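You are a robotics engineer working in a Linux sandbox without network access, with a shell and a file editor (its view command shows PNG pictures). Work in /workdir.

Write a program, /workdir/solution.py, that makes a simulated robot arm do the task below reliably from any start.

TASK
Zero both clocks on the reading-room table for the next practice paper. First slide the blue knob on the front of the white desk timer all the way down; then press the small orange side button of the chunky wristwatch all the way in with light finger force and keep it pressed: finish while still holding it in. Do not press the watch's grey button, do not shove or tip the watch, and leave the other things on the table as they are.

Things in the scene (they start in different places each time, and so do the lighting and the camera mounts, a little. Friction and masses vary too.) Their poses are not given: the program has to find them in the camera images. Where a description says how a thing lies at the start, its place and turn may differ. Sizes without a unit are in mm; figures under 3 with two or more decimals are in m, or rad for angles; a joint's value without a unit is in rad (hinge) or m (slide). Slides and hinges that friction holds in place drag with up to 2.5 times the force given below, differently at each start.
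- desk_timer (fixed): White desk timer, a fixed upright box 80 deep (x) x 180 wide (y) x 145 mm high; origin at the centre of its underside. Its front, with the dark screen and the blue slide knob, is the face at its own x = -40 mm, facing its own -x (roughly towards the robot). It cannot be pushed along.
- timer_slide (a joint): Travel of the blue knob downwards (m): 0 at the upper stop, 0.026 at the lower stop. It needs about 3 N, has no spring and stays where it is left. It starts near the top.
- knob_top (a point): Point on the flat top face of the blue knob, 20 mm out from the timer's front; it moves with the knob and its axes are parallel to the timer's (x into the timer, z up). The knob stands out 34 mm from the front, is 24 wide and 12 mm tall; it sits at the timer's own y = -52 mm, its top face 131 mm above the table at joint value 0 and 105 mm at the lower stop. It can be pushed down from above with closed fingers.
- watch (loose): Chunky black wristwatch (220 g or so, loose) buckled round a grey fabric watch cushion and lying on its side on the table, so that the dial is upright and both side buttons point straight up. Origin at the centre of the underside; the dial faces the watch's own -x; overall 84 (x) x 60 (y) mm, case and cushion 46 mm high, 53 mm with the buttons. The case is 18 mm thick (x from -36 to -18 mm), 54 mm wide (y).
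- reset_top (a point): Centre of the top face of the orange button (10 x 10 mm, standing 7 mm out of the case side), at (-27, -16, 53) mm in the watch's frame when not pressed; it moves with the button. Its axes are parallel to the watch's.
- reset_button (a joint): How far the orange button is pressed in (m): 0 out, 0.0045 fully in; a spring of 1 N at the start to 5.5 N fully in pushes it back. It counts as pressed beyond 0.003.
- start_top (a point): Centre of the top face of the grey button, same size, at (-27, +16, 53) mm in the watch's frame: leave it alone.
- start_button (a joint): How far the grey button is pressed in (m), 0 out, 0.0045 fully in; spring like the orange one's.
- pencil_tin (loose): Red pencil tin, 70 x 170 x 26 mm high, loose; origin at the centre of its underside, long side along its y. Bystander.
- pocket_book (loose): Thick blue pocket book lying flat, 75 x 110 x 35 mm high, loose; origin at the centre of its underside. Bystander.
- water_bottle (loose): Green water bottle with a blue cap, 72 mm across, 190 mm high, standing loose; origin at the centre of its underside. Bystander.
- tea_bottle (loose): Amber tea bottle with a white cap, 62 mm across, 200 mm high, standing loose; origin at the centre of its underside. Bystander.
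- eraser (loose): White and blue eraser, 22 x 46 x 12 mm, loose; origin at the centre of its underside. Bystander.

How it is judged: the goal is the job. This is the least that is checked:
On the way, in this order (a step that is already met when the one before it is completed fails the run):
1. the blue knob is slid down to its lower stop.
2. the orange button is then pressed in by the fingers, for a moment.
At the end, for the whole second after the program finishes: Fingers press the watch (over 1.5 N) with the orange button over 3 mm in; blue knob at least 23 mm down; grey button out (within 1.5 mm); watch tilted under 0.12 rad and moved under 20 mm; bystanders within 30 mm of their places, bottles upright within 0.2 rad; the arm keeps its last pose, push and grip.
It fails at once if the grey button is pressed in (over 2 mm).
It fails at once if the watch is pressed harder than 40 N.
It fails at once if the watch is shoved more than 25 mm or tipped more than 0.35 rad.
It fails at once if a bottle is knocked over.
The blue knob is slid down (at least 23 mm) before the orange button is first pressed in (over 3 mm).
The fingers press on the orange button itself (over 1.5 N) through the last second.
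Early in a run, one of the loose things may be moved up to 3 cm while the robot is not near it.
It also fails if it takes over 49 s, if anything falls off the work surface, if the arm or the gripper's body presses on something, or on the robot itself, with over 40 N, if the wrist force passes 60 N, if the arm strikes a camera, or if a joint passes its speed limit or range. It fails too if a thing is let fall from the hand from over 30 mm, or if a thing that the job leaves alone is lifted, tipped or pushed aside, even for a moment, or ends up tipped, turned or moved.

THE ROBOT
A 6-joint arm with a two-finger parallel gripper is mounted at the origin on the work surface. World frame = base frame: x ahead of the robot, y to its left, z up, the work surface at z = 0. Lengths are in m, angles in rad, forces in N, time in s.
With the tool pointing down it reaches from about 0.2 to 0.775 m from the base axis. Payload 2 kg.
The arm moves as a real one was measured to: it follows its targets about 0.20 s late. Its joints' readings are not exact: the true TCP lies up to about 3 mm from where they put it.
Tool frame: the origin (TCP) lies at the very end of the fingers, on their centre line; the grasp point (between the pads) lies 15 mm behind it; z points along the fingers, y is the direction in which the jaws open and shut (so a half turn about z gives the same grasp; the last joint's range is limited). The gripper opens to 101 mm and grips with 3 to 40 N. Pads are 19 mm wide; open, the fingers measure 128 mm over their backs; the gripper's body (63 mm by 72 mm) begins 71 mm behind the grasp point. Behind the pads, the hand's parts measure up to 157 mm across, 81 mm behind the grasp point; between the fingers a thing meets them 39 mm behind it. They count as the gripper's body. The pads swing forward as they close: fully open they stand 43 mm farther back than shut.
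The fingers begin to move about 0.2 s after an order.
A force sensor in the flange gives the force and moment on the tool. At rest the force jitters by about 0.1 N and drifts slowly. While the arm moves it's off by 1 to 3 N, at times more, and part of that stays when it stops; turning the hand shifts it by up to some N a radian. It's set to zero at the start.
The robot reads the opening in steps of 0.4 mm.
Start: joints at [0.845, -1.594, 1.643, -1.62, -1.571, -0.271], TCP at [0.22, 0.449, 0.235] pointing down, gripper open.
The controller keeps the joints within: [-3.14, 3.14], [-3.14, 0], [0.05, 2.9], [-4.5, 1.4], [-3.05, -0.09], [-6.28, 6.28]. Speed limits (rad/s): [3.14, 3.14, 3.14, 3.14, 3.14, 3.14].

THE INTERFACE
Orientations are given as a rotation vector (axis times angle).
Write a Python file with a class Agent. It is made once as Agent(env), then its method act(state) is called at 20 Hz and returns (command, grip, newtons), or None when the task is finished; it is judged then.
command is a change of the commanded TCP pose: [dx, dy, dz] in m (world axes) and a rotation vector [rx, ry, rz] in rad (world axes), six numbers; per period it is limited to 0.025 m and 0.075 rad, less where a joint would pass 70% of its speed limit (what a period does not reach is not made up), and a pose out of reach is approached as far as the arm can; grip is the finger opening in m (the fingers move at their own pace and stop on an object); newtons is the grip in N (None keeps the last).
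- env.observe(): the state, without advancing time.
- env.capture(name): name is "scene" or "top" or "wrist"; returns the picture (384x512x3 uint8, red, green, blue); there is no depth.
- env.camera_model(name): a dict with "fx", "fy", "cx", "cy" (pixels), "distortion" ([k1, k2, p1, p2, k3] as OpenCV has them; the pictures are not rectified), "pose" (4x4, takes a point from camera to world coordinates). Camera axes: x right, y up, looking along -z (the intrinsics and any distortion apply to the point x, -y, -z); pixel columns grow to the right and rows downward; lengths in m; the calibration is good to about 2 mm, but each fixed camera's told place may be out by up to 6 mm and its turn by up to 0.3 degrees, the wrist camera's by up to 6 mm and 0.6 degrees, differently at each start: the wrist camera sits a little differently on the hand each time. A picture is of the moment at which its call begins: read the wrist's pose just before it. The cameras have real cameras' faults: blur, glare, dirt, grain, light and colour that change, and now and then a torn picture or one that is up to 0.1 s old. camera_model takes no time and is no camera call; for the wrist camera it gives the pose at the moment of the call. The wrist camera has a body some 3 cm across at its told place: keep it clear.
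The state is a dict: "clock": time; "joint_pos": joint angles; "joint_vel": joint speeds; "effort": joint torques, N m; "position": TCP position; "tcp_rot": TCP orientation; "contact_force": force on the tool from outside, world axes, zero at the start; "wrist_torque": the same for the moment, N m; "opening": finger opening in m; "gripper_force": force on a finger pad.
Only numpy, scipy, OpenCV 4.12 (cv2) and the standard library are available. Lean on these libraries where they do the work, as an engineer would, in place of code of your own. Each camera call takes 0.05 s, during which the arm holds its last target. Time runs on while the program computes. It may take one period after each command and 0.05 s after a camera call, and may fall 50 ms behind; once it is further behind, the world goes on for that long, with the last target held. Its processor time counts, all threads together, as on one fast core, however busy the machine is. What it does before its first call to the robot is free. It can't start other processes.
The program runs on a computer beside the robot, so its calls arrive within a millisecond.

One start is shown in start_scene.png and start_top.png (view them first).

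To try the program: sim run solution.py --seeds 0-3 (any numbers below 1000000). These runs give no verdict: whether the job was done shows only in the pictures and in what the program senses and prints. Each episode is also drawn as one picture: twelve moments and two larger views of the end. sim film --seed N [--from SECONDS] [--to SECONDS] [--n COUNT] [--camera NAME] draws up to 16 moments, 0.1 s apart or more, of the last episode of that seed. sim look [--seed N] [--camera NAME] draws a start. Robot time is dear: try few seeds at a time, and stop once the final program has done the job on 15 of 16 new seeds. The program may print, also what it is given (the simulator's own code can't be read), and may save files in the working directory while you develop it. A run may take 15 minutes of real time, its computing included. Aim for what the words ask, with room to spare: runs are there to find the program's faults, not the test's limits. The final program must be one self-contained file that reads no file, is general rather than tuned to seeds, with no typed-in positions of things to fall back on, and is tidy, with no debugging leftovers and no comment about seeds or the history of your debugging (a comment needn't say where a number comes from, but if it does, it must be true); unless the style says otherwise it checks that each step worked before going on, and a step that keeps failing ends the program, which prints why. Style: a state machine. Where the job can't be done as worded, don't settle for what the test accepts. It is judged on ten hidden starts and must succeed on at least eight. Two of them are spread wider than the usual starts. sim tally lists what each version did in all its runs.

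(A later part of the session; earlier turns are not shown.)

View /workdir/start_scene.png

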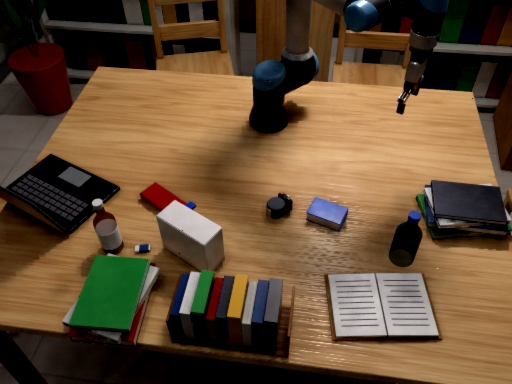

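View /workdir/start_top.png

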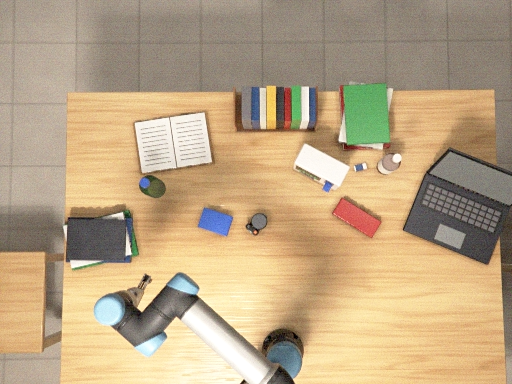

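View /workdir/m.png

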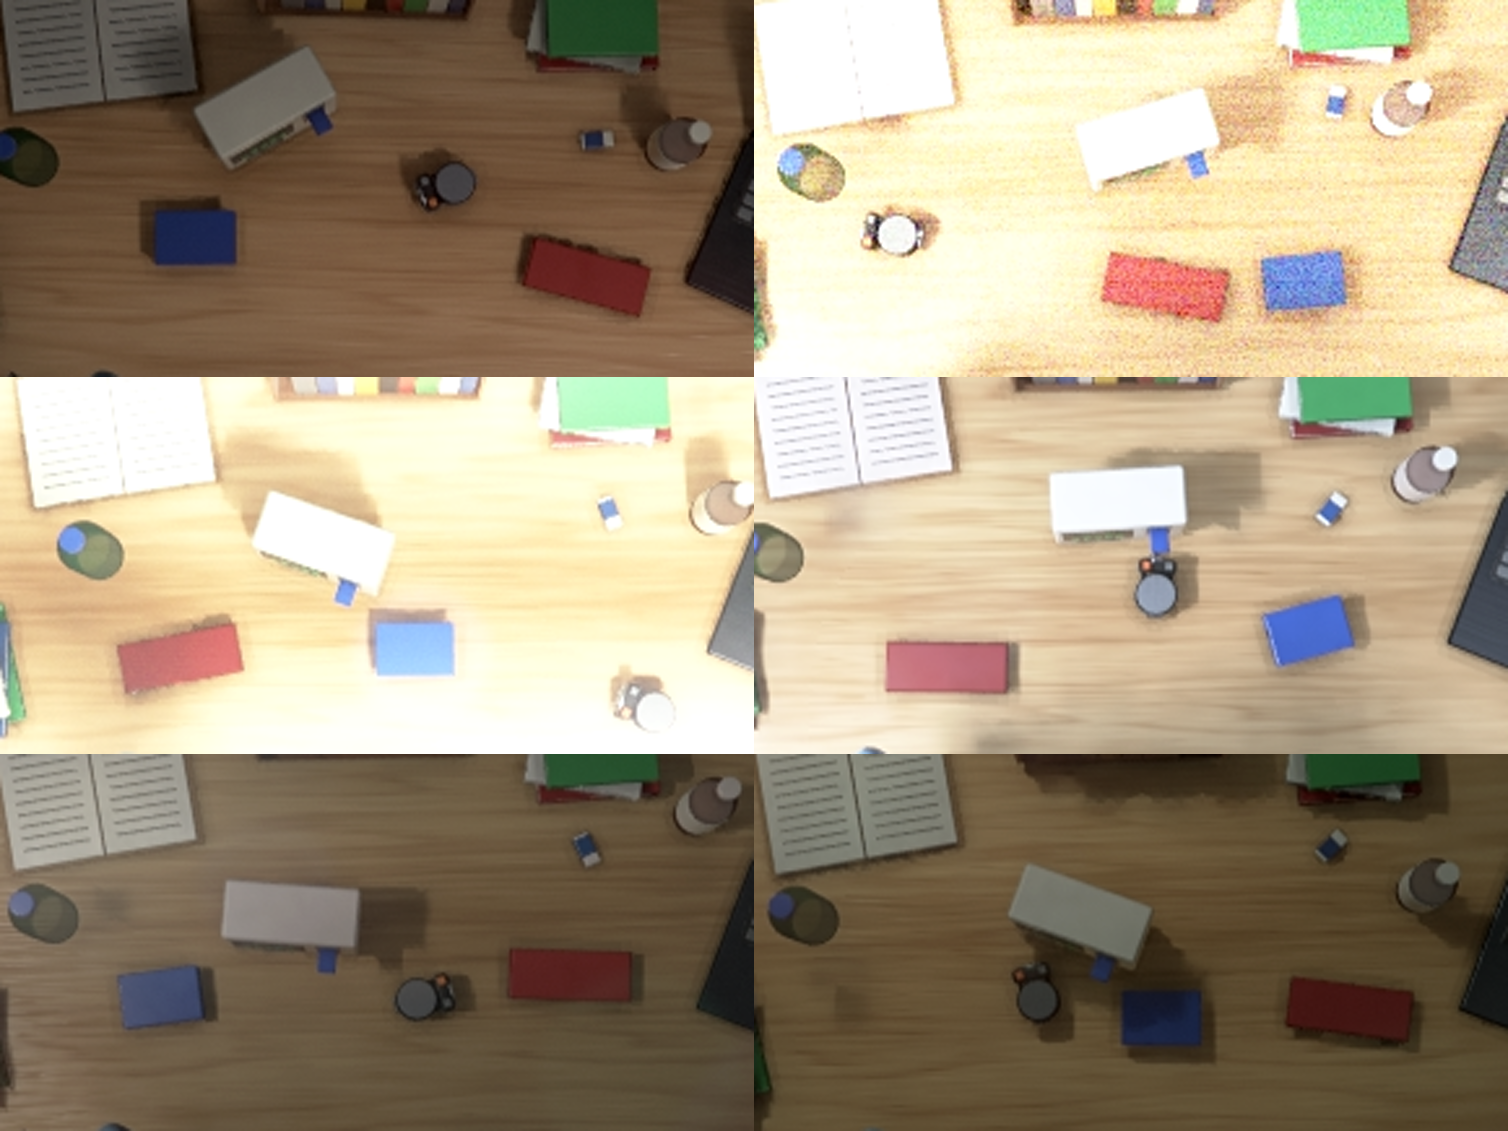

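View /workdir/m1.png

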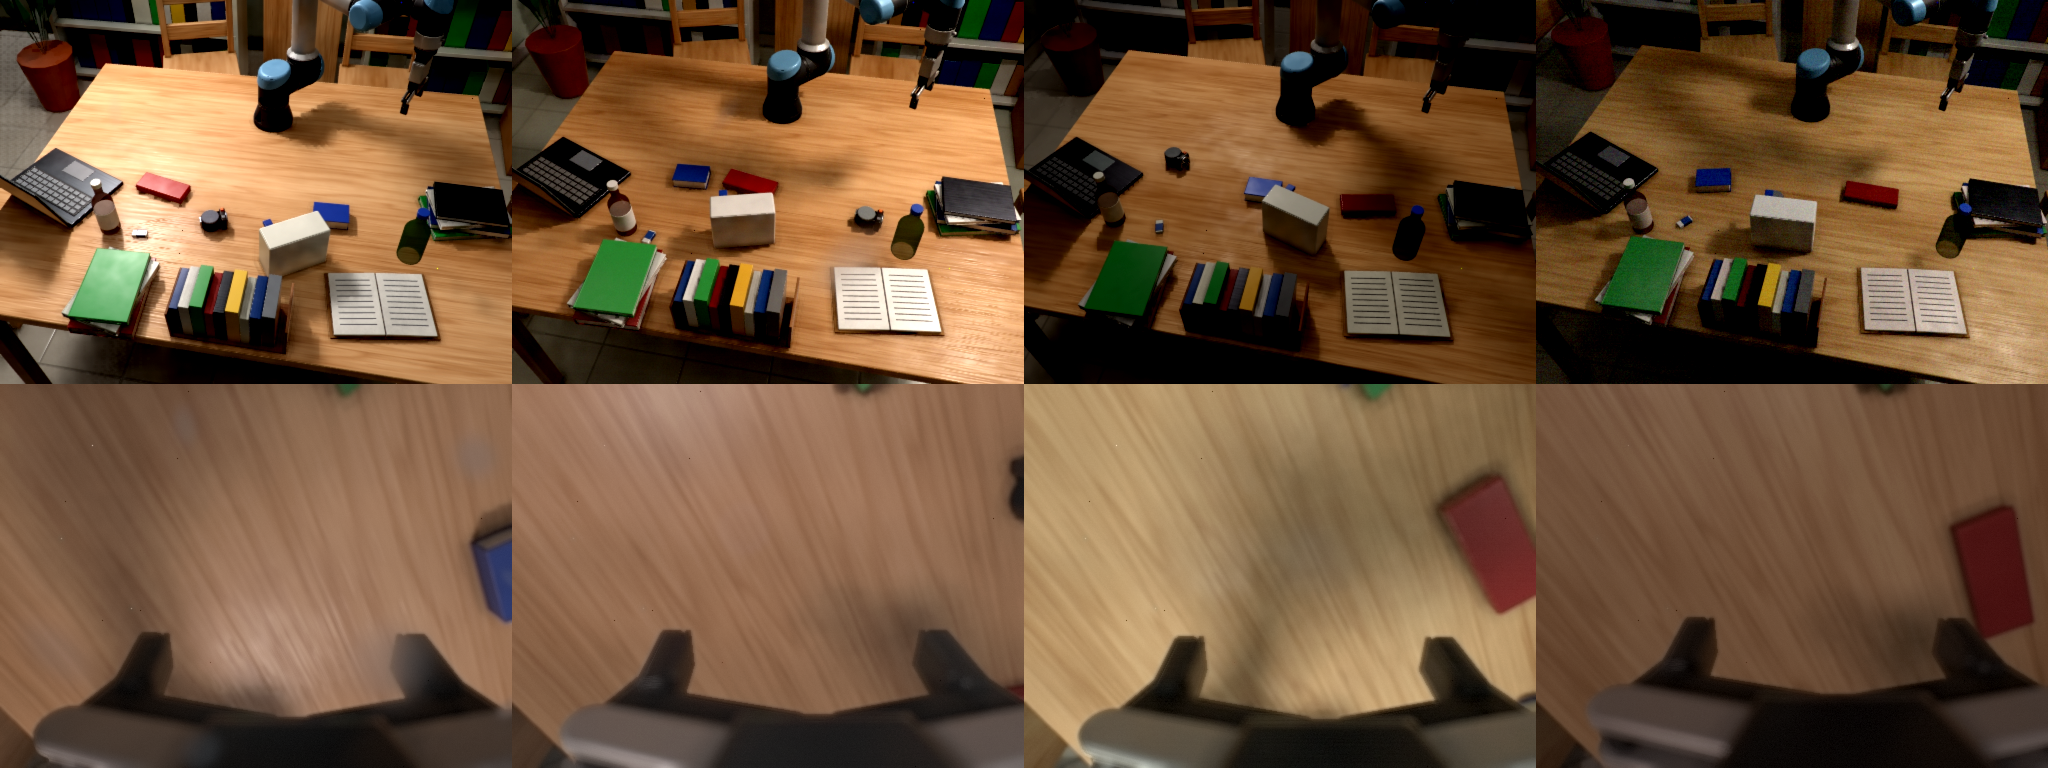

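```bash
cd /workdir; cat > dev/top.py <<'E'
import numpy as np, cv2
from scipy.spatial.transform import Rotation as Rot
TOPM=dict(fx=529.76,fy=529.76,cx=269.66,cy=205.58,distortion=np.array([0.0486,0,0,0,0]),pose=np.array([[-0.0201,0.9944,-0.1038,0.3331],[-0.9998,-0.0205,-0.0024,0.0323],[-0.0045,0.1037,0.9946,1.9697],[0,0,0,1]]))
def project(m,P):
    c=(P-m['pose'][:3,3])@m['pose'][:3,:3]
    x=c[...,0]/-c[...,2]; y=c[...,1]/c[...,2]
    k1,k2,p1,p2,k3=m['distortion']; r=x*x+y*y; g=1+r*(k1+r*(k2+r*k3))
    return np.stack([m['fx']*(x*g+2*p1*x*y+p2*(r+2*x*x))+m['cx'],m['fy']*(y*g+p1*(r+2*y*y)+2*p2*x*y)+m['cy']],-1)
def plan(img,m,z,lo,hi,res):
    X,Y=np.meshgrid(np.arange(lo[0],hi[0],res),np.arange(lo[1],hi[1],res))
    uv=project(m,np.stack([X,Y,X*0+z],-1)).astype(np.float32)
    return cv2.remap(img.astype(np.float32),uv[...,0],uv[...,1],cv2.INTER_LINEAR,borderMode=cv2.BORDER_REPLICATE)
def local(half,res,yaw):
    a=np.arange(-half,half+1)*res; X,Y=np.meshgrid(a,a); c,s=np.cos(yaw),np.sin(yaw)
    return c*X+s*Y,-s*X+c*Y
def box(x,y,cx,cy,sx,sy,res):
    return np.clip(.5-np.maximum(abs(x-cx)-sx/2,abs(y-cy)-sy/2)/res,0,1)
def disc(x,y,cx,cy,r,res):
    return np.clip(.5-(np.hypot(x-cx,y-cy)-r)/res,0,1)
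def ncc(f,t,w,floor):
    w=(w/w.sum()).astype(np.float32); t=t-(t*w).sum(); t=t/np.sqrt((t*t*w).sum())
    F=lambda a,k:cv2.filter2D(a,-1,k.astype(np.float32),borderType=cv2.BORDER_REPLICATE)
    return F(f,t*w)/np.sqrt(np.maximum(F(f*f,w)-F(f,w)**2,0)+floor**2)
LO,HI,RES=(0.2,-0.6),(0.85,0.6),0.004
def warm(p): return (p[...,0]-p[...,2])/(p[...,0]+p[...,2]+20)
def peaks(S,A,n):
    out=[];S=S.copy()
    for _ in range(n):
        i,j=np.unravel_index(S.argmax(),S.shape); out.append((LO[0]+j*RES,LO[1]+i*RES,A[i,j],S[i,j])); cv2.circle(S,(j,i),12,-9,-1)
    return out
def timer(img,m):
    p=plan(img,m,0.138,LO,HI,RES); w=warm(p); S=[];yaws=np.arange(-1.3,1.31,0.065)
    for yaw in yaws:
        x,y=local(48,RES,yaw); x=x-0.057;y=y-0.052
        body=box(x,y,0,0,.08,.18,RES); knob=box(x,y,-.057,-.052,.034,.024,RES)
        wb=box(x,y,0,0,.11,.21,RES)*(1-box(x,y,-.05,0,.02,.18,RES))
        a=ncc(w,-body,wb,0.01)
        x,y=local(9,RES,yaw)
        b=ncc(w,-box(x,y,0,0,.034,.024,RES),box(x,y,0,0,.056,.048,RES),0.04)
        S.append(a+b)
    S=np.array(S); return peaks(S.max(0),yaws[S.argmax(0)],2)
def watch(img,m):
    p=plan(img,m,0.046,LO,HI,RES); w=warm(p); l=np.log(p[...,0]+10); S=[];yaws=np.arange(0,6.28,0.1745)
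    for yaw in yaws:
        x,y=local(15,RES,yaw)
        whole=np.maximum(disc(x,y,.009,0,.030,RES),box(x,y,-.027,0,.02,.054,RES)); cush=disc(x,y,.009,0,.025,RES); org=box(x,y,-.027,-.016,.011,.011,RES)
        wt=disc(x,y,0,0,.056,RES)
        a=ncc(w,-whole+2*org,wt,0.01)
        b=ncc(l,-whole+.6*cush+org,wt*(1-cush),0.03)
        c=ncc(l,cush+org,whole,0.05)
        S.append(a+b+.6*c)
    S=np.array(S); return peaks(S.max(0),yaws[S.argmax(0)],2)
if __name__=='__main__':
    import time; T=[]
    for s in range(48):
        img=cv2.imread(f'data/top_{s}.png')[...,::-1]; t=time.time(); a=timer(img,TOPM); b=watch(img,TOPM)
        print(s,np.round(a[0],2),round(float(a[1][3]),2),np.round(b[0],2),round(float(b[1][3]),2),round(time.time()-t,2))
        v=img[...,::-1].copy()
        for q,z in((a[0],.138),(b[0],.046)):
            u=project(TOPM,np.array([[q[0],q[1],z],[q[0]+.06*np.cos(q[2]),q[1]+.06*np.sin(q[2]),z]])).round().astype(int)
            cv2.line(v,tuple(u[0]),tuple(u[1]),(255,0,255),1);cv2.circle(v,tuple(u[0]),2,(0,255,0),-1)
        T.append(v[120:280,140:400])
    cv2.imwrite('m.png',np.vstack([np.hstack(T[r*6:r*6+6]) for r in range(8)]))
E
python3 dev/top.py
```

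View /workdir/m.png

```text
0 [0.62 0.01 0.13 1.73] 1.13 [ 0.47 -0.    5.93  1.96] 1.28 1.22
1 [ 0.61  0.05 -0.13  1.84] 1.11 [0.47 0.34 0.52 1.88] 1.35 1.2
2 [ 0.56 -0.06 -0.2   1.82] 1.1 [ 0.53 -0.    1.57  1.9 ] 1.3 1.23
3 [ 0.55 -0.05  0.26  1.76] 1.06 [ 0.4  -0.22  0.7   2.02] 1.25 1.25
4 [ 0.6  -0.11 -0.26  1.74] 1.16 [0.52 0.17 5.06 2.  ] 1.47 1.27
5 [ 0.57 -0.02  0.06  1.81] 1.11 [ 0.51 -0.02  2.97  1.82] 1.32 1.24
6 [ 0.5  -0.12 -0.    1.79] 1.07 [0.41 0.08 3.32 1.92] 1.44 1.23
7 [ 0.51  0.04 -0.2   1.8 ] 1.12 [ 0.51 -0.24  2.27  1.86] 1.21 1.26
8 [0.63 0.1  0.52 1.79] 1.08 [ 0.55 -0.08  5.06  1.87] 1.35 1.25
9 [ 0.57 -0.07  0.26  1.72] 0.95 [0.49 0.36 4.54 1.5 ] 1.26 1.25
10 [ 0.54 -0.12 -0.46  1.81] 1.07 [0.51 0.12 2.62 1.93] 1.33 1.22
11 [ 0.5   0.06 -0.39  1.76] 1.04 [0.58 0.42 4.19 1.41] 1.34 1.18
12 [ 0.55 -0.02 -0.13  1.79] 1.14 [0.51 0.14 1.74 1.93] 1.34 1.2
13 [ 0.62 -0.05 -0.2   1.83] 1.08 [0.47 0.26 0.35 1.84] 1.34 1.22
14 [ 0.59 -0.    0.39  1.81] 1.11 [ 0.44 -0.09  4.71  1.82] 1.39 1.23
15 [ 0.52  0.06 -0.39  1.81] 1.11 [ 0.45 -0.01  2.09  1.88] 1.37 1.24
16 [ 0.5  -0.02  0.06  1.8 ] 1.13 [0.42 0.12 3.66 1.95] 1.36 1.22
17 [ 0.57 -0.09 -0.13  1.83] 1.08 [ 0.47 -0.24  4.19  1.99] 1.29 1.23
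18 [ 0.53  0.07 -0.52  1.82] 1.04 [ 0.36 -0.32  5.41  1.55] 1.49 1.26
19 [ 0.64  0.04 -0.07  1.79] 1.13 [0.52 0.27 3.84 1.98] 1.39 1.36
20 [ 0.54 -0.02 -0.2   1.83] 1.05 [0.5  0.06 4.71 1.86] 1.38 1.35
21 [0.54 0.1  0.06 1.81] 1.13 [ 0.43 -0.33  3.32  1.93] 1.29 1.38
22 [ 0.56 -0.08  0.26  1.83] 1.13 [0.45 0.03 4.01 1.65] 1.25 1.35
23 [ 0.55 -0.07 -0.46  1.75] 1.09 [ 0.49 -0.27  6.11  1.73] 1.26 1.35
24 [ 0.5   0.   -0.2   1.81] 1.14 [0.46 0.17 1.57 1.84] 1.31 1.4
25 [ 0.53 -0.1  -0.46  1.82] 1.11 [0.52 0.01 6.11 1.77] 1.27 1.38
26 [ 0.59 -0.14 -0.33  1.81] 1.06 [ 0.41 -0.2   0.7   2.03] 1.42 1.44
27 [ 0.57 -0.05 -0.52  1.79] 1.08 [0.43 0.16 5.24 1.83] 1.25 1.51
28 [0.55 0.1  0.13 1.82] 1.11 [ 0.55 -0.25  5.06  1.7 ] 1.41 1.49
29 [ 0.49 -0.   -0.26  1.81] 1.11 [ 0.45 -0.38  1.4   1.9 ] 1.28 1.49
30 [ 0.62 -0.09 -0.26  1.81] 1.08 [0.37 0.4  3.84 1.91] 1.34 1.45
31 [ 0.54 -0.01  0.32  1.82] 1.1 [ 0.37 -0.28  3.84  1.87] 1.43 1.47
32 [ 0.52  0.09 -0.07  1.79] 1.09 [ 0.47 -0.04  1.74  1.96] 1.34 1.52
33 [ 0.5  -0.06 -0.59  1.82] 1.12 [ 0.5  -0.28  4.36  2.01] 1.3 1.47
34 [0.53 0.01 0.39 1.83] 1.11 [ 0.48 -0.05  0.87  1.87] 1.32 1.55
35 [ 0.52 -0.13  0.39  1.81] 1.07 [0.5  0.16 5.93 2.01] 1.38 1.77
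36 [ 0.5  -0.1  -0.46  1.83] 1.11 [ 0.55 -0.25  0.17  1.81] 1.23 1.6
37 [ 0.59 -0.03  0.32  1.67] 1.04 [ 0.44 -0.16  1.05  1.91] 1.2 1.76
38 [ 0.63 -0.02 -0.07  1.83] 1.11 [0.47 0.15 1.22 1.84] 1.28 1.59
39 [ 0.52 -0.11  0.06  1.68] 1.15 [0.46 0.08 4.19 1.86] 1.28 1.86
40 [ 0.54 -0.05 -0.52  1.8 ] 1.1 [ 0.44 -0.08  4.71  1.93] 1.32 1.63
41 [0.65 0.04 0.52 1.71] 1.07 [ 0.41 -0.3   4.71  1.85] 1.27 1.61
42 [ 0.54 -0.04 -0.2   1.79] 1.07 [0.5  0.29 2.62 1.94] 1.33 1.5
43 [ 0.59 -0.15 -0.2   1.82] 1.1 [0.43 0.25 4.54 1.91] 1.38 1.54
44 [ 0.59 -0.04  0.71  1.83] 1.13 [ 0.47 -0.34  2.09  2.02] 1.31 1.5
45 [ 0.61 -0.11 -0.26  1.81] 1.1 [0.57 0.24 3.32 1.89] 1.34 1.52
46 [ 0.56 -0.22 -0.13  1.8 ] 1.11 [0.51 0.23 4.89 1.92] 1.4 1.62
47 [ 0.5   0.06 -0.39  1.8 ] 1.11 [0.48 0.15 3.32 1.8 ] 1.23 1.6
```

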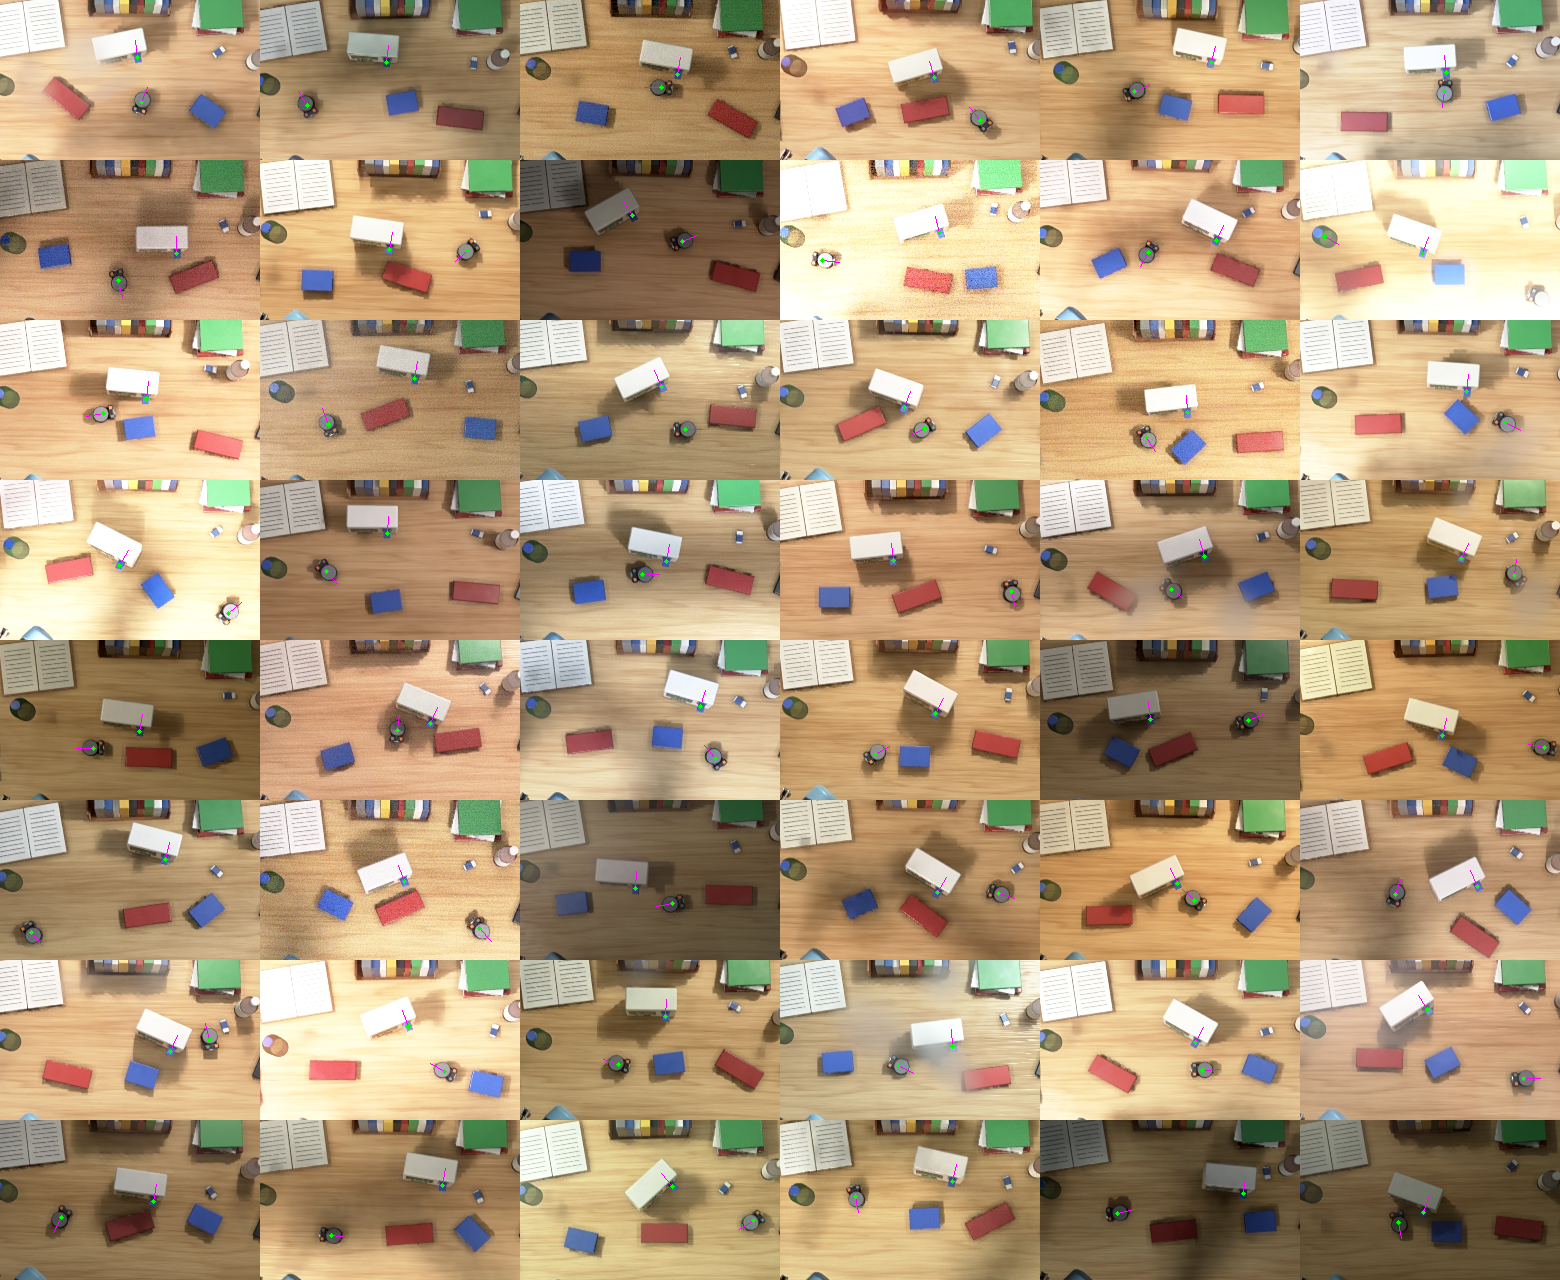

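```bash
cd /workdir; sed '/^if __name__/,$d' dev/top.py > dev/probe1.py; cat >> dev/probe1.py <<'E'
import pickle,os
def down(yaw): return Rot.from_euler('z',yaw)*Rot.from_euler('x',np.pi)
class Agent:
    def __init__(s,env):
        s.env=env; s.g=s.run(); s.pics=[]; s.log=[]; s.tag=''
    def act(s,st):
        s.st=st
        try: c=next(s.g)
        except StopIteration:
            pickle.dump((s.pics,s.log),open(f'/workdir/data/p1_{len([f for f in os.listdir("/workdir/data") if f.startswith("p1_")])}.pk','wb')); return None
        s.log.append((s.tag,st,s.p.copy()))
        return c,0.0,20
    def snap(s,n,tag):
        st=s.env.observe(); m=s.env.camera_model(n); im=s.env.capture(n); s.pics.append((n,tag,im,m,st)); return im,m
    def go(s,p,yaw,v=.35,w=1.3,wait=8):
        p=np.array(p,float); T=max(np.linalg.norm(p-s.p)/v,abs(yaw-s.yaw)/w)*1.5; n=max(int(T*20),6); p0,y0=s.p.copy(),s.yaw
        for i in range(1,n+1):
            u=i/n; u=u*u*(3-2*u); q=p0+u*(p-p0); y=y0+u*(yaw-y0); d=np.r_[q-s.p,0,0,y-s.yaw]; s.p,s.yaw=q,y; yield d
        for i in range(wait): yield np.zeros(6)
    def run(s):
        s.p=s.st['position'].copy(); R=Rot.from_rotvec(s.st['tcp_rot']).as_matrix(); s.yaw=np.arctan2(R[1,0],R[0,0])
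        s.snap('scene','s'); im,m=s.snap('top','t'); k=timer(im,m)[0]; w=watch(im,m)[0]; print(k,w,s.st['clock'],s.env.observe()['clock'])
        yield from s.go(s.p+[0,0,.03],s.yaw,w=1,wait=0)
        s.tag='knob'
        yield from s.go([k[0],k[1],.26],k[2]+np.pi/2,w=1); s.snap('wrist','k90')
        yield from s.go([k[0],k[1],.19],k[2]+np.pi/2,w=1); s.snap('wrist','k90')
        yield from s.go([k[0],k[1],.19],k[2]+np.pi,w=1); s.snap('wrist','k180')
        yield from s.go([k[0],k[1],.17],k[2]+np.pi,w=1); s.snap('wrist','k180')
        b=np.array(w[:2])+Rot.from_euler('z',w[2]).apply([-.027,-.016,0])[:2]
        s.tag='watch'
        yield from s.go([*b,.23],np.pi,w=1); s.snap('wrist','w')
        yield from s.go([*b,.17],np.pi,w=1); s.snap('wrist','w')
        yield from s.go([*b,.17],np.pi/2,w=1); s.snap('wrist','w')
        yield from s.go([*b,.17],0,w=1); s.snap('wrist','w')
        yield from s.go([*b,.10],0,w=1); s.snap('wrist','w')
        yield from s.go([*b,.10],np.pi/2,w=1); s.snap('wrist','w')
        yield from s.go([*b,.10],np.pi,w=1); s.snap('wrist','w')
        yield from s.go([*b,.075],np.pi,w=1); s.snap('wrist','w')
        s.tag='slow'
        yield from s.go([*b,.062],np.pi,v=.01,w=1); s.snap('wrist','w'); s.snap('scene','e');s.snap('top','e')
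E
sim run dev/probe1.py --seeds 8; ls pics | tail -3; python3 -c "
import pickle,cv2,numpy as np
P,L=pickle.load(open('data/p1_0.pk','rb'))
im=[p[2][...,::-1] for p in P if p[0]=='wrist'][1:]
cv2.imwrite('m.png',np.vstack([np.hstack(im[r*3:r*3+3]) for r in range(4)]))"
```

View /workdir/m.png

```text
seed 8: ran (27.16 s, 1.21 s of it while the program computed)
  peaks (forces smoothed over 0.04 s; joint_speed as a share of its limit): {'wrist_N': 1.59, 'joint_speed': 0.4}
  printed:
    (np.float64(0.628), np.float64(0.07600000000000007), np.float64(0.5199999999999985), np.float32(1.8107426)) (np.float64(0.556), np.float64(-0.10399999999999998), np.float64(5.060499999999999), np.float32(1.8866892)) 0.0 1.3083
seed 8 drawn, picture: /workdir/pics/film_2_8.png
1 run
look_7.png
look_8.png
look_9.png
```

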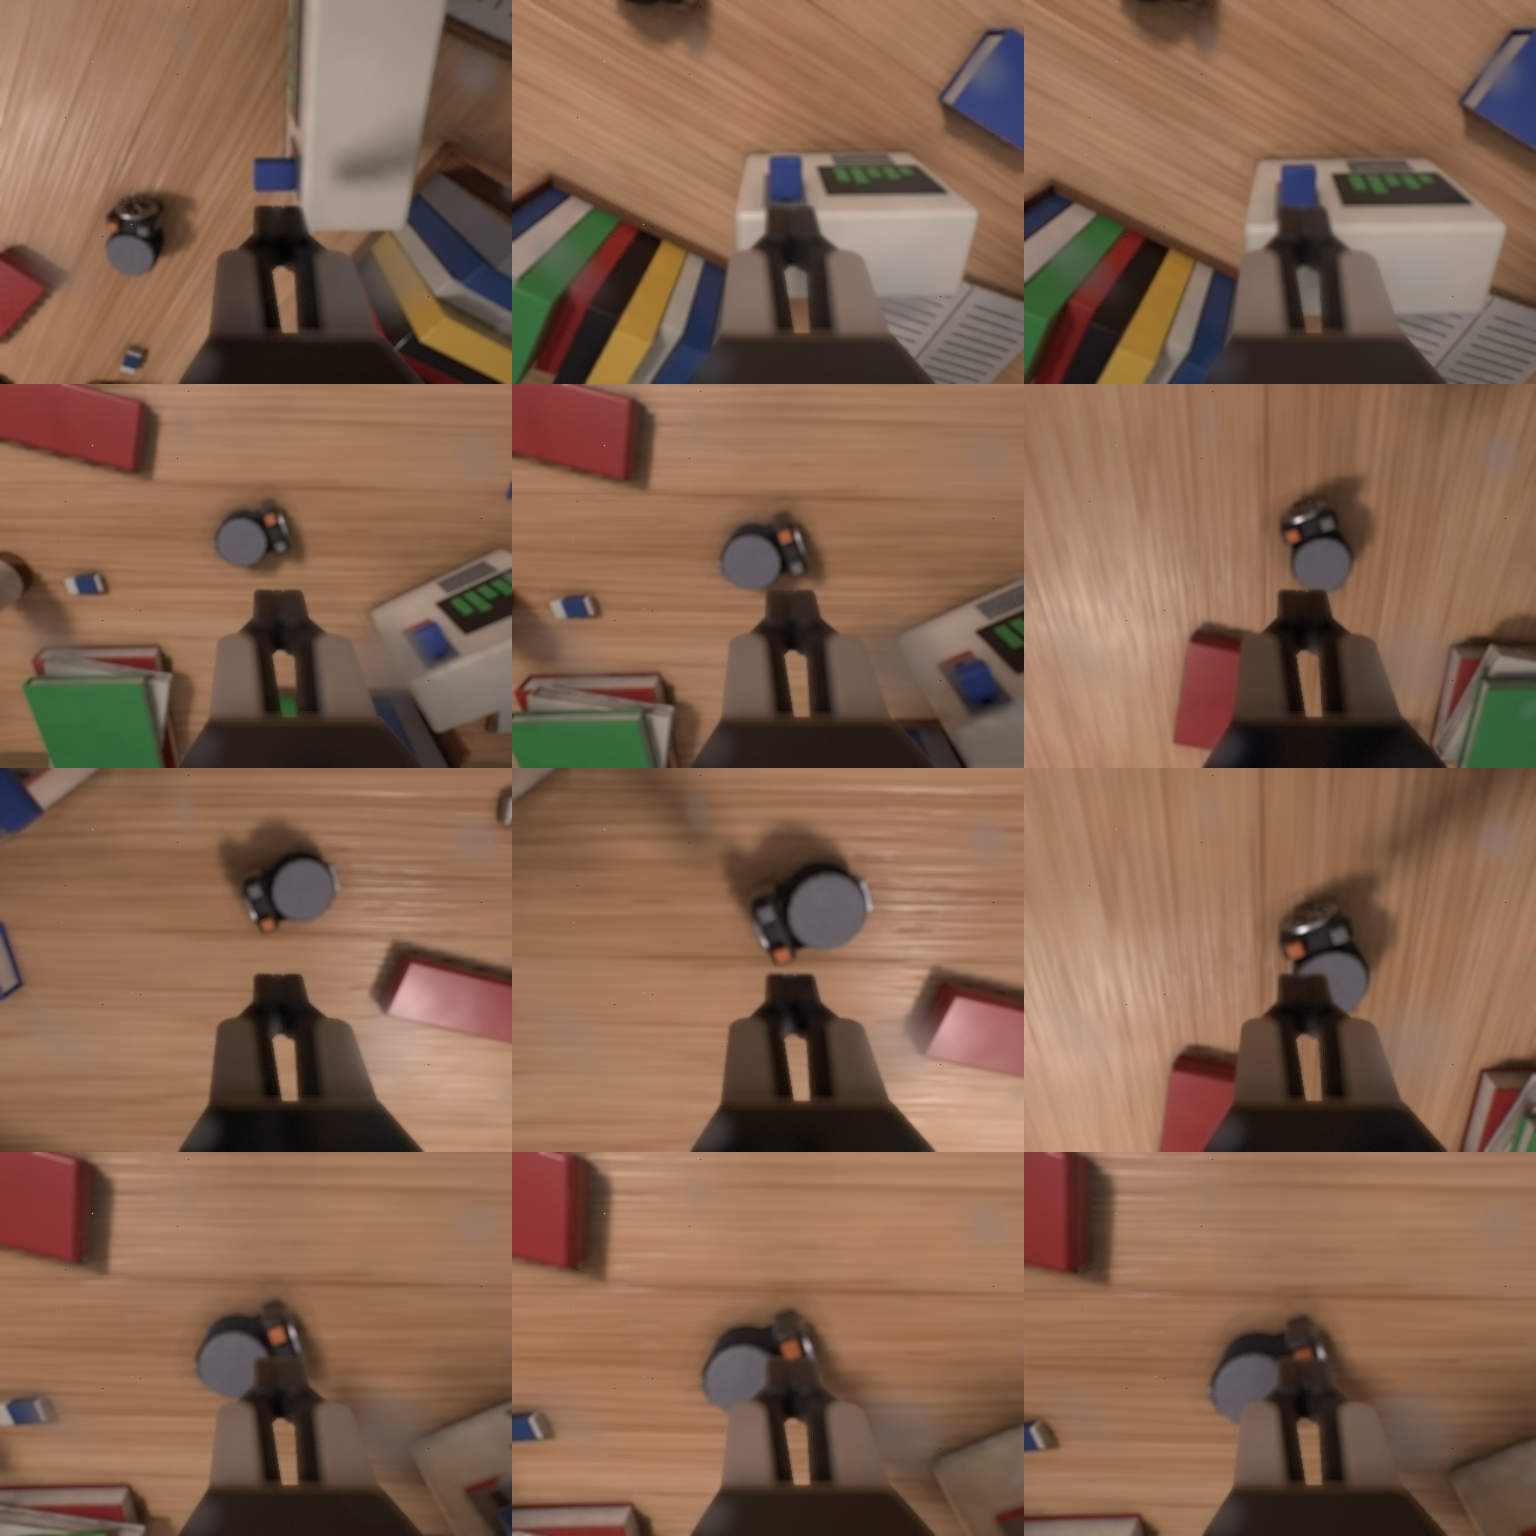

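```bash
cd /workdir; cat > dev/a1.py <<'E'
import pickle,cv2,numpy as np,sys
sys.path.insert(0,'dev'); from top import *
np.set_printoptions(precision=4,suppress=True,linewidth=160)
P,L=pickle.load(open('data/p1_0.pk','rb'))
T=[]
for n,tag,im,m,st in P:
    if n!='wrist': print(n,m);continue
    R=Rot.from_rotvec(st['tcp_rot']).as_matrix(); print(tag,st['position'],R.T@(m['pose'][:3,3]-st['position']),st['opening'],st['contact_force'],project(m,st['position']))
    c=st['position']; z=.053 if tag=='w' else .131
    p=plan(im,m,z,c[:2]-.08,c[:2]+.07999,.0004)[...,::-1].astype(np.uint8).copy()
    cv2.drawMarker(p,(200,200),(0,255,0),cv2.MARKER_CROSS,30); T.append(p)
cv2.imwrite('m.png',np.vstack([np.hstack(T[r*4:r*4+4]) for r in range(3)]))
for tag,st,p in L[::6]:
    if tag=='slow' or st['clock']<8: print(tag,round(st['clock'],2),st['position'],(st['position']-p)*1000,st['contact_force'],st['opening'])
E
python3 dev/a1.py
```

View /workdir/m.png

View /workdir/pics/film_2_8.png

```text
scene {'fx': 489.25866666666667, 'fy': 488.9173333333333, 'cx': 254.73199999999997, 'cy': 195.51066666666665, 'distortion': array([0., 0., 0., 0., 0.]), 'pose': array([[-0.1684, -0.7135,  0.6801,  1.5078],
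       [ 0.9856, -0.1124,  0.1261,  0.2012],
       [-0.0135,  0.6916,  0.7222,  1.1554],
       [ 0.    ,  0.    ,  0.    ,  1.    ]])}
top {'fx': 529.7600000000001, 'fy': 529.7600000000001, 'cx': 269.65999999999997, 'cy': 205.58, 'distortion': array([0.0486, 0.    , 0.    , 0.    , 0.    ]), 'pose': array([[ 0.023 ,  0.9959, -0.088 ,  0.3651],
       [-0.9996,  0.0244,  0.0152,  0.0408],
       [ 0.0173,  0.0877,  0.996 ,  1.9656],
       [ 0.    ,  0.    ,  0.    ,  1.    ]])}
k90 [0.6278 0.0762 0.26  ] [ 0.0932 -0.0149 -0.1735] -0.0 [ 4.3246  0.1317 -0.2766] [281.7098 216.8187]
k90 [0.628  0.076  0.1911] [ 0.0932 -0.0149 -0.1735] -0.0 [ 3.9708 -0.0966  0.0766] [281.7095 216.8298]
k180 [0.628 0.076 0.19 ] [ 0.0932 -0.0149 -0.1735] -0.0 [6.8109 5.9052 0.3287] [281.7005 216.8234]
k180 [0.628  0.076  0.1703] [ 0.0932 -0.0149 -0.1735] -0.0 [6.4808 5.7654 0.4238] [281.7126 216.8141]
w [ 0.5322 -0.0835  0.2298] [ 0.0932 -0.0149 -0.1735] -0.0 [6.9666 3.4843 0.1254] [281.7122 216.8252]
w [ 0.5317 -0.0841  0.1709] [ 0.0932 -0.0149 -0.1735] -0.0 [7.1065 3.6025 0.798 ] [281.7015 216.8097]
w [ 0.5318 -0.0841  0.17  ] [ 0.0932 -0.0149 -0.1735] -0.0 [ 2.1683 -0.3098 -0.2482] [281.7071 216.8193]
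w [ 0.5317 -0.0841  0.17  ] [ 0.0932 -0.0149 -0.1735] -0.0 [-1.7337  4.3629 -0.0482] [281.7075 216.8193]
w [ 0.5317 -0.0841  0.101 ] [ 0.0932 -0.0149 -0.1735] -0.0 [-1.8315  4.4605  0.1219] [281.7068 216.8131]
w [ 0.5317 -0.0841  0.1   ] [ 0.0932 -0.0149 -0.1735] -0.0 [ 1.834  -0.1271  0.4022] [281.6977 216.8171]
w [ 0.5318 -0.0841  0.1   ] [ 0.0932 -0.0149 -0.1735] -0.0 [ 7.2242  3.3617 -0.1018] [281.6967 216.8207]
w [ 0.5317 -0.0841  0.0754] [ 0.0932 -0.0149 -0.1735] -0.0 [ 7.2472  3.4108 -0.0008] [281.7089 216.8147]
w [ 0.5318 -0.0841  0.062 ] [ 0.0932 -0.0149 -0.1735] -0.0 [7.1424 3.4614 0.3683] [281.7038 216.8201]
scene {'fx': 489.25866666666667, 'fy': 488.9173333333333, 'cx': 254.73199999999997, 'cy': 195.51066666666665, 'distortion': array([0., 0., 0., 0., 0.]), 'pose': array([[-0.1684, -0.7135,  0.6801,  1.5078],
       [ 0.9856, -0.1124,  0.1261,  0.2012],
       [-0.0135,  0.6916,  0.7222,  1.1554],
       [ 0.    ,  0.    ,  0.    ,  1.    ]])}
top {'fx': 529.7600000000001, 'fy': 529.7600000000001, 'cx': 269.65999999999997, 'cy': 205.58, 'distortion': array([0.0486, 0.    , 0.    , 0.    , 0.    ]), 'pose': array([[ 0.023 ,  0.9959, -0.088 ,  0.3651],
       [-0.9996,  0.0244,  0.0152,  0.0408],
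       [ 0.0173,  0.0877,  0.996 ,  1.9656],
       [ 0.    ,  0.    ,  0.    ,  1.    ]])}
 0.0 [0.2196 0.4492 0.235 ] [ 0.      0.     -2.2222] [0. 0. 0.] 0.10075100000000001
knob 1.61 [0.2196 0.4492 0.2473] [ -0.5436   0.5031 -17.6619] [ 0.4352  0.2034 -0.4731] 0.094527
knob 1.91 [0.2242 0.4451 0.2637] [-19.8661  18.2913  -1.0065] [-0.2904  0.4952 -0.2377] 0.056016
knob 2.21 [0.2546 0.4177 0.2645] [-41.4575  38.4104   0.4739] [0.5635 1.1199 0.4864] 0.013226000000000002
knob 2.51 [0.3106 0.3675 0.2639] [-55.3176  51.9358   0.7353] [ 1.9008 -0.0935 -1.5001] -0.0
knob 2.81 [0.3821 0.3028 0.2631] [-61.23    58.0232   0.8306] [ 2.8831 -1.1218 -0.9633] -0.0
knob 3.11 [0.4591 0.2326 0.2623] [-59.1856  56.2942   0.9621] [ 2.3373 -3.7975  1.0951] -0.0
knob 3.41 [0.5314 0.166  0.2615] [-49.0546  46.5564   0.948 ] [ 3.7261 -0.964   0.7989] -0.0
knob 3.71 [0.5889 0.1127 0.2607] [-30.7717  29.0344   0.6196] [ 5.0701 -1.8827  0.8409] -0.0
knob 4.01 [0.6214 0.0822 0.26  ] [-6.5609  6.1664  0.0334] [ 3.9746 -0.2625  0.1109] -0.0
knob 4.31 [0.6276 0.0763 0.26  ] [-0.3655  0.3359 -0.0374] [4.4782 0.2931 0.1205] -0.0
knob 4.66 [0.6287 0.0759 0.2429] [ 0.7495 -0.051  52.9139] [4.8511 0.4789 1.8738] -0.0
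knob 4.96 [0.628  0.076  0.1946] [ 0.0427 -0.0075  4.6315] [3.4003 0.8243 0.0813] -0.0
knob 5.31 [0.628  0.076  0.1901] [ 0.0006 -0.0001  0.1426] [ 4.3511 -0.0477  0.3595] -0.0
knob 5.61 [0.628 0.076 0.19 ] [ 0.0063 -0.0081  0.0056] [ 4.6463 -0.4953 -0.0222] -0.0
knob 5.91 [0.628 0.076 0.19 ] [ 0.0007  0.0039 -0.0049] [4.862  0.1976 0.4463] -0.0
knob 6.21 [0.628 0.076 0.19 ] [ 0.001  -0.0076  0.0025] [5.3153 1.2794 0.7864] -0.0
knob 6.51 [0.628 0.076 0.19 ] [ 0.0017 -0.0037 -0.0049] [7.2557 1.2089 0.2392] -0.0
knob 6.81 [0.628 0.076 0.19 ] [ 0.0017 -0.0037 -0.0049] [ 6.2326  2.957  -0.1239] -0.0
knob 7.11 [0.628 0.076 0.19 ] [ 0.0007  0.0039 -0.0049] [7.4641 4.7636 0.54  ] -0.0
knob 7.41 [0.628 0.076 0.19 ] [ 0.0007  0.0039 -0.0049] [5.7267 4.4595 0.0354] -0.0
knob 7.71 [0.628 0.076 0.19 ] [ 0.0004 -0.0001 -0.0049] [6.4513 6.205  0.541 ] -0.0
slow 23.51 [ 0.5317 -0.0841  0.0751] [-0.0072  0.0035  0.3044] [ 7.1944  3.4439 -0.1867] -0.0
slow 23.81 [ 0.5318 -0.0841  0.0745] [ 0.0075 -0.0028  1.3132] [7.3244 3.2744 0.1714] -0.0
slow 24.11 [ 0.5318 -0.0841  0.0726] [ 0.0033 -0.001   2.1067] [7.187  2.8767 0.4637] -0.0
slow 24.41 [ 0.5317 -0.0841  0.0699] [-0.0015 -0.0057  2.4324] [ 6.7619  3.2346 -0.0877] -0.0
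slow 24.71 [ 0.5318 -0.0841  0.0669] [ 0.0007 -0.0043  2.2646] [7.3245 2.9577 0.1396] -0.0
slow 25.01 [ 0.5317 -0.0841  0.0642] [-0.0021  0.0013  1.5986] [7.4358 3.4467 0.4284] -0.0
slow 25.31 [ 0.5317 -0.0841  0.0625] [-0.0041  0.0046  0.4675] [7.5989 3.695  0.4658] -0.0
slow 25.61 [ 0.5317 -0.0841  0.062 ] [0.0001 0.0003 0.0274] [6.9835 3.2536 0.309 ] -0.0
```

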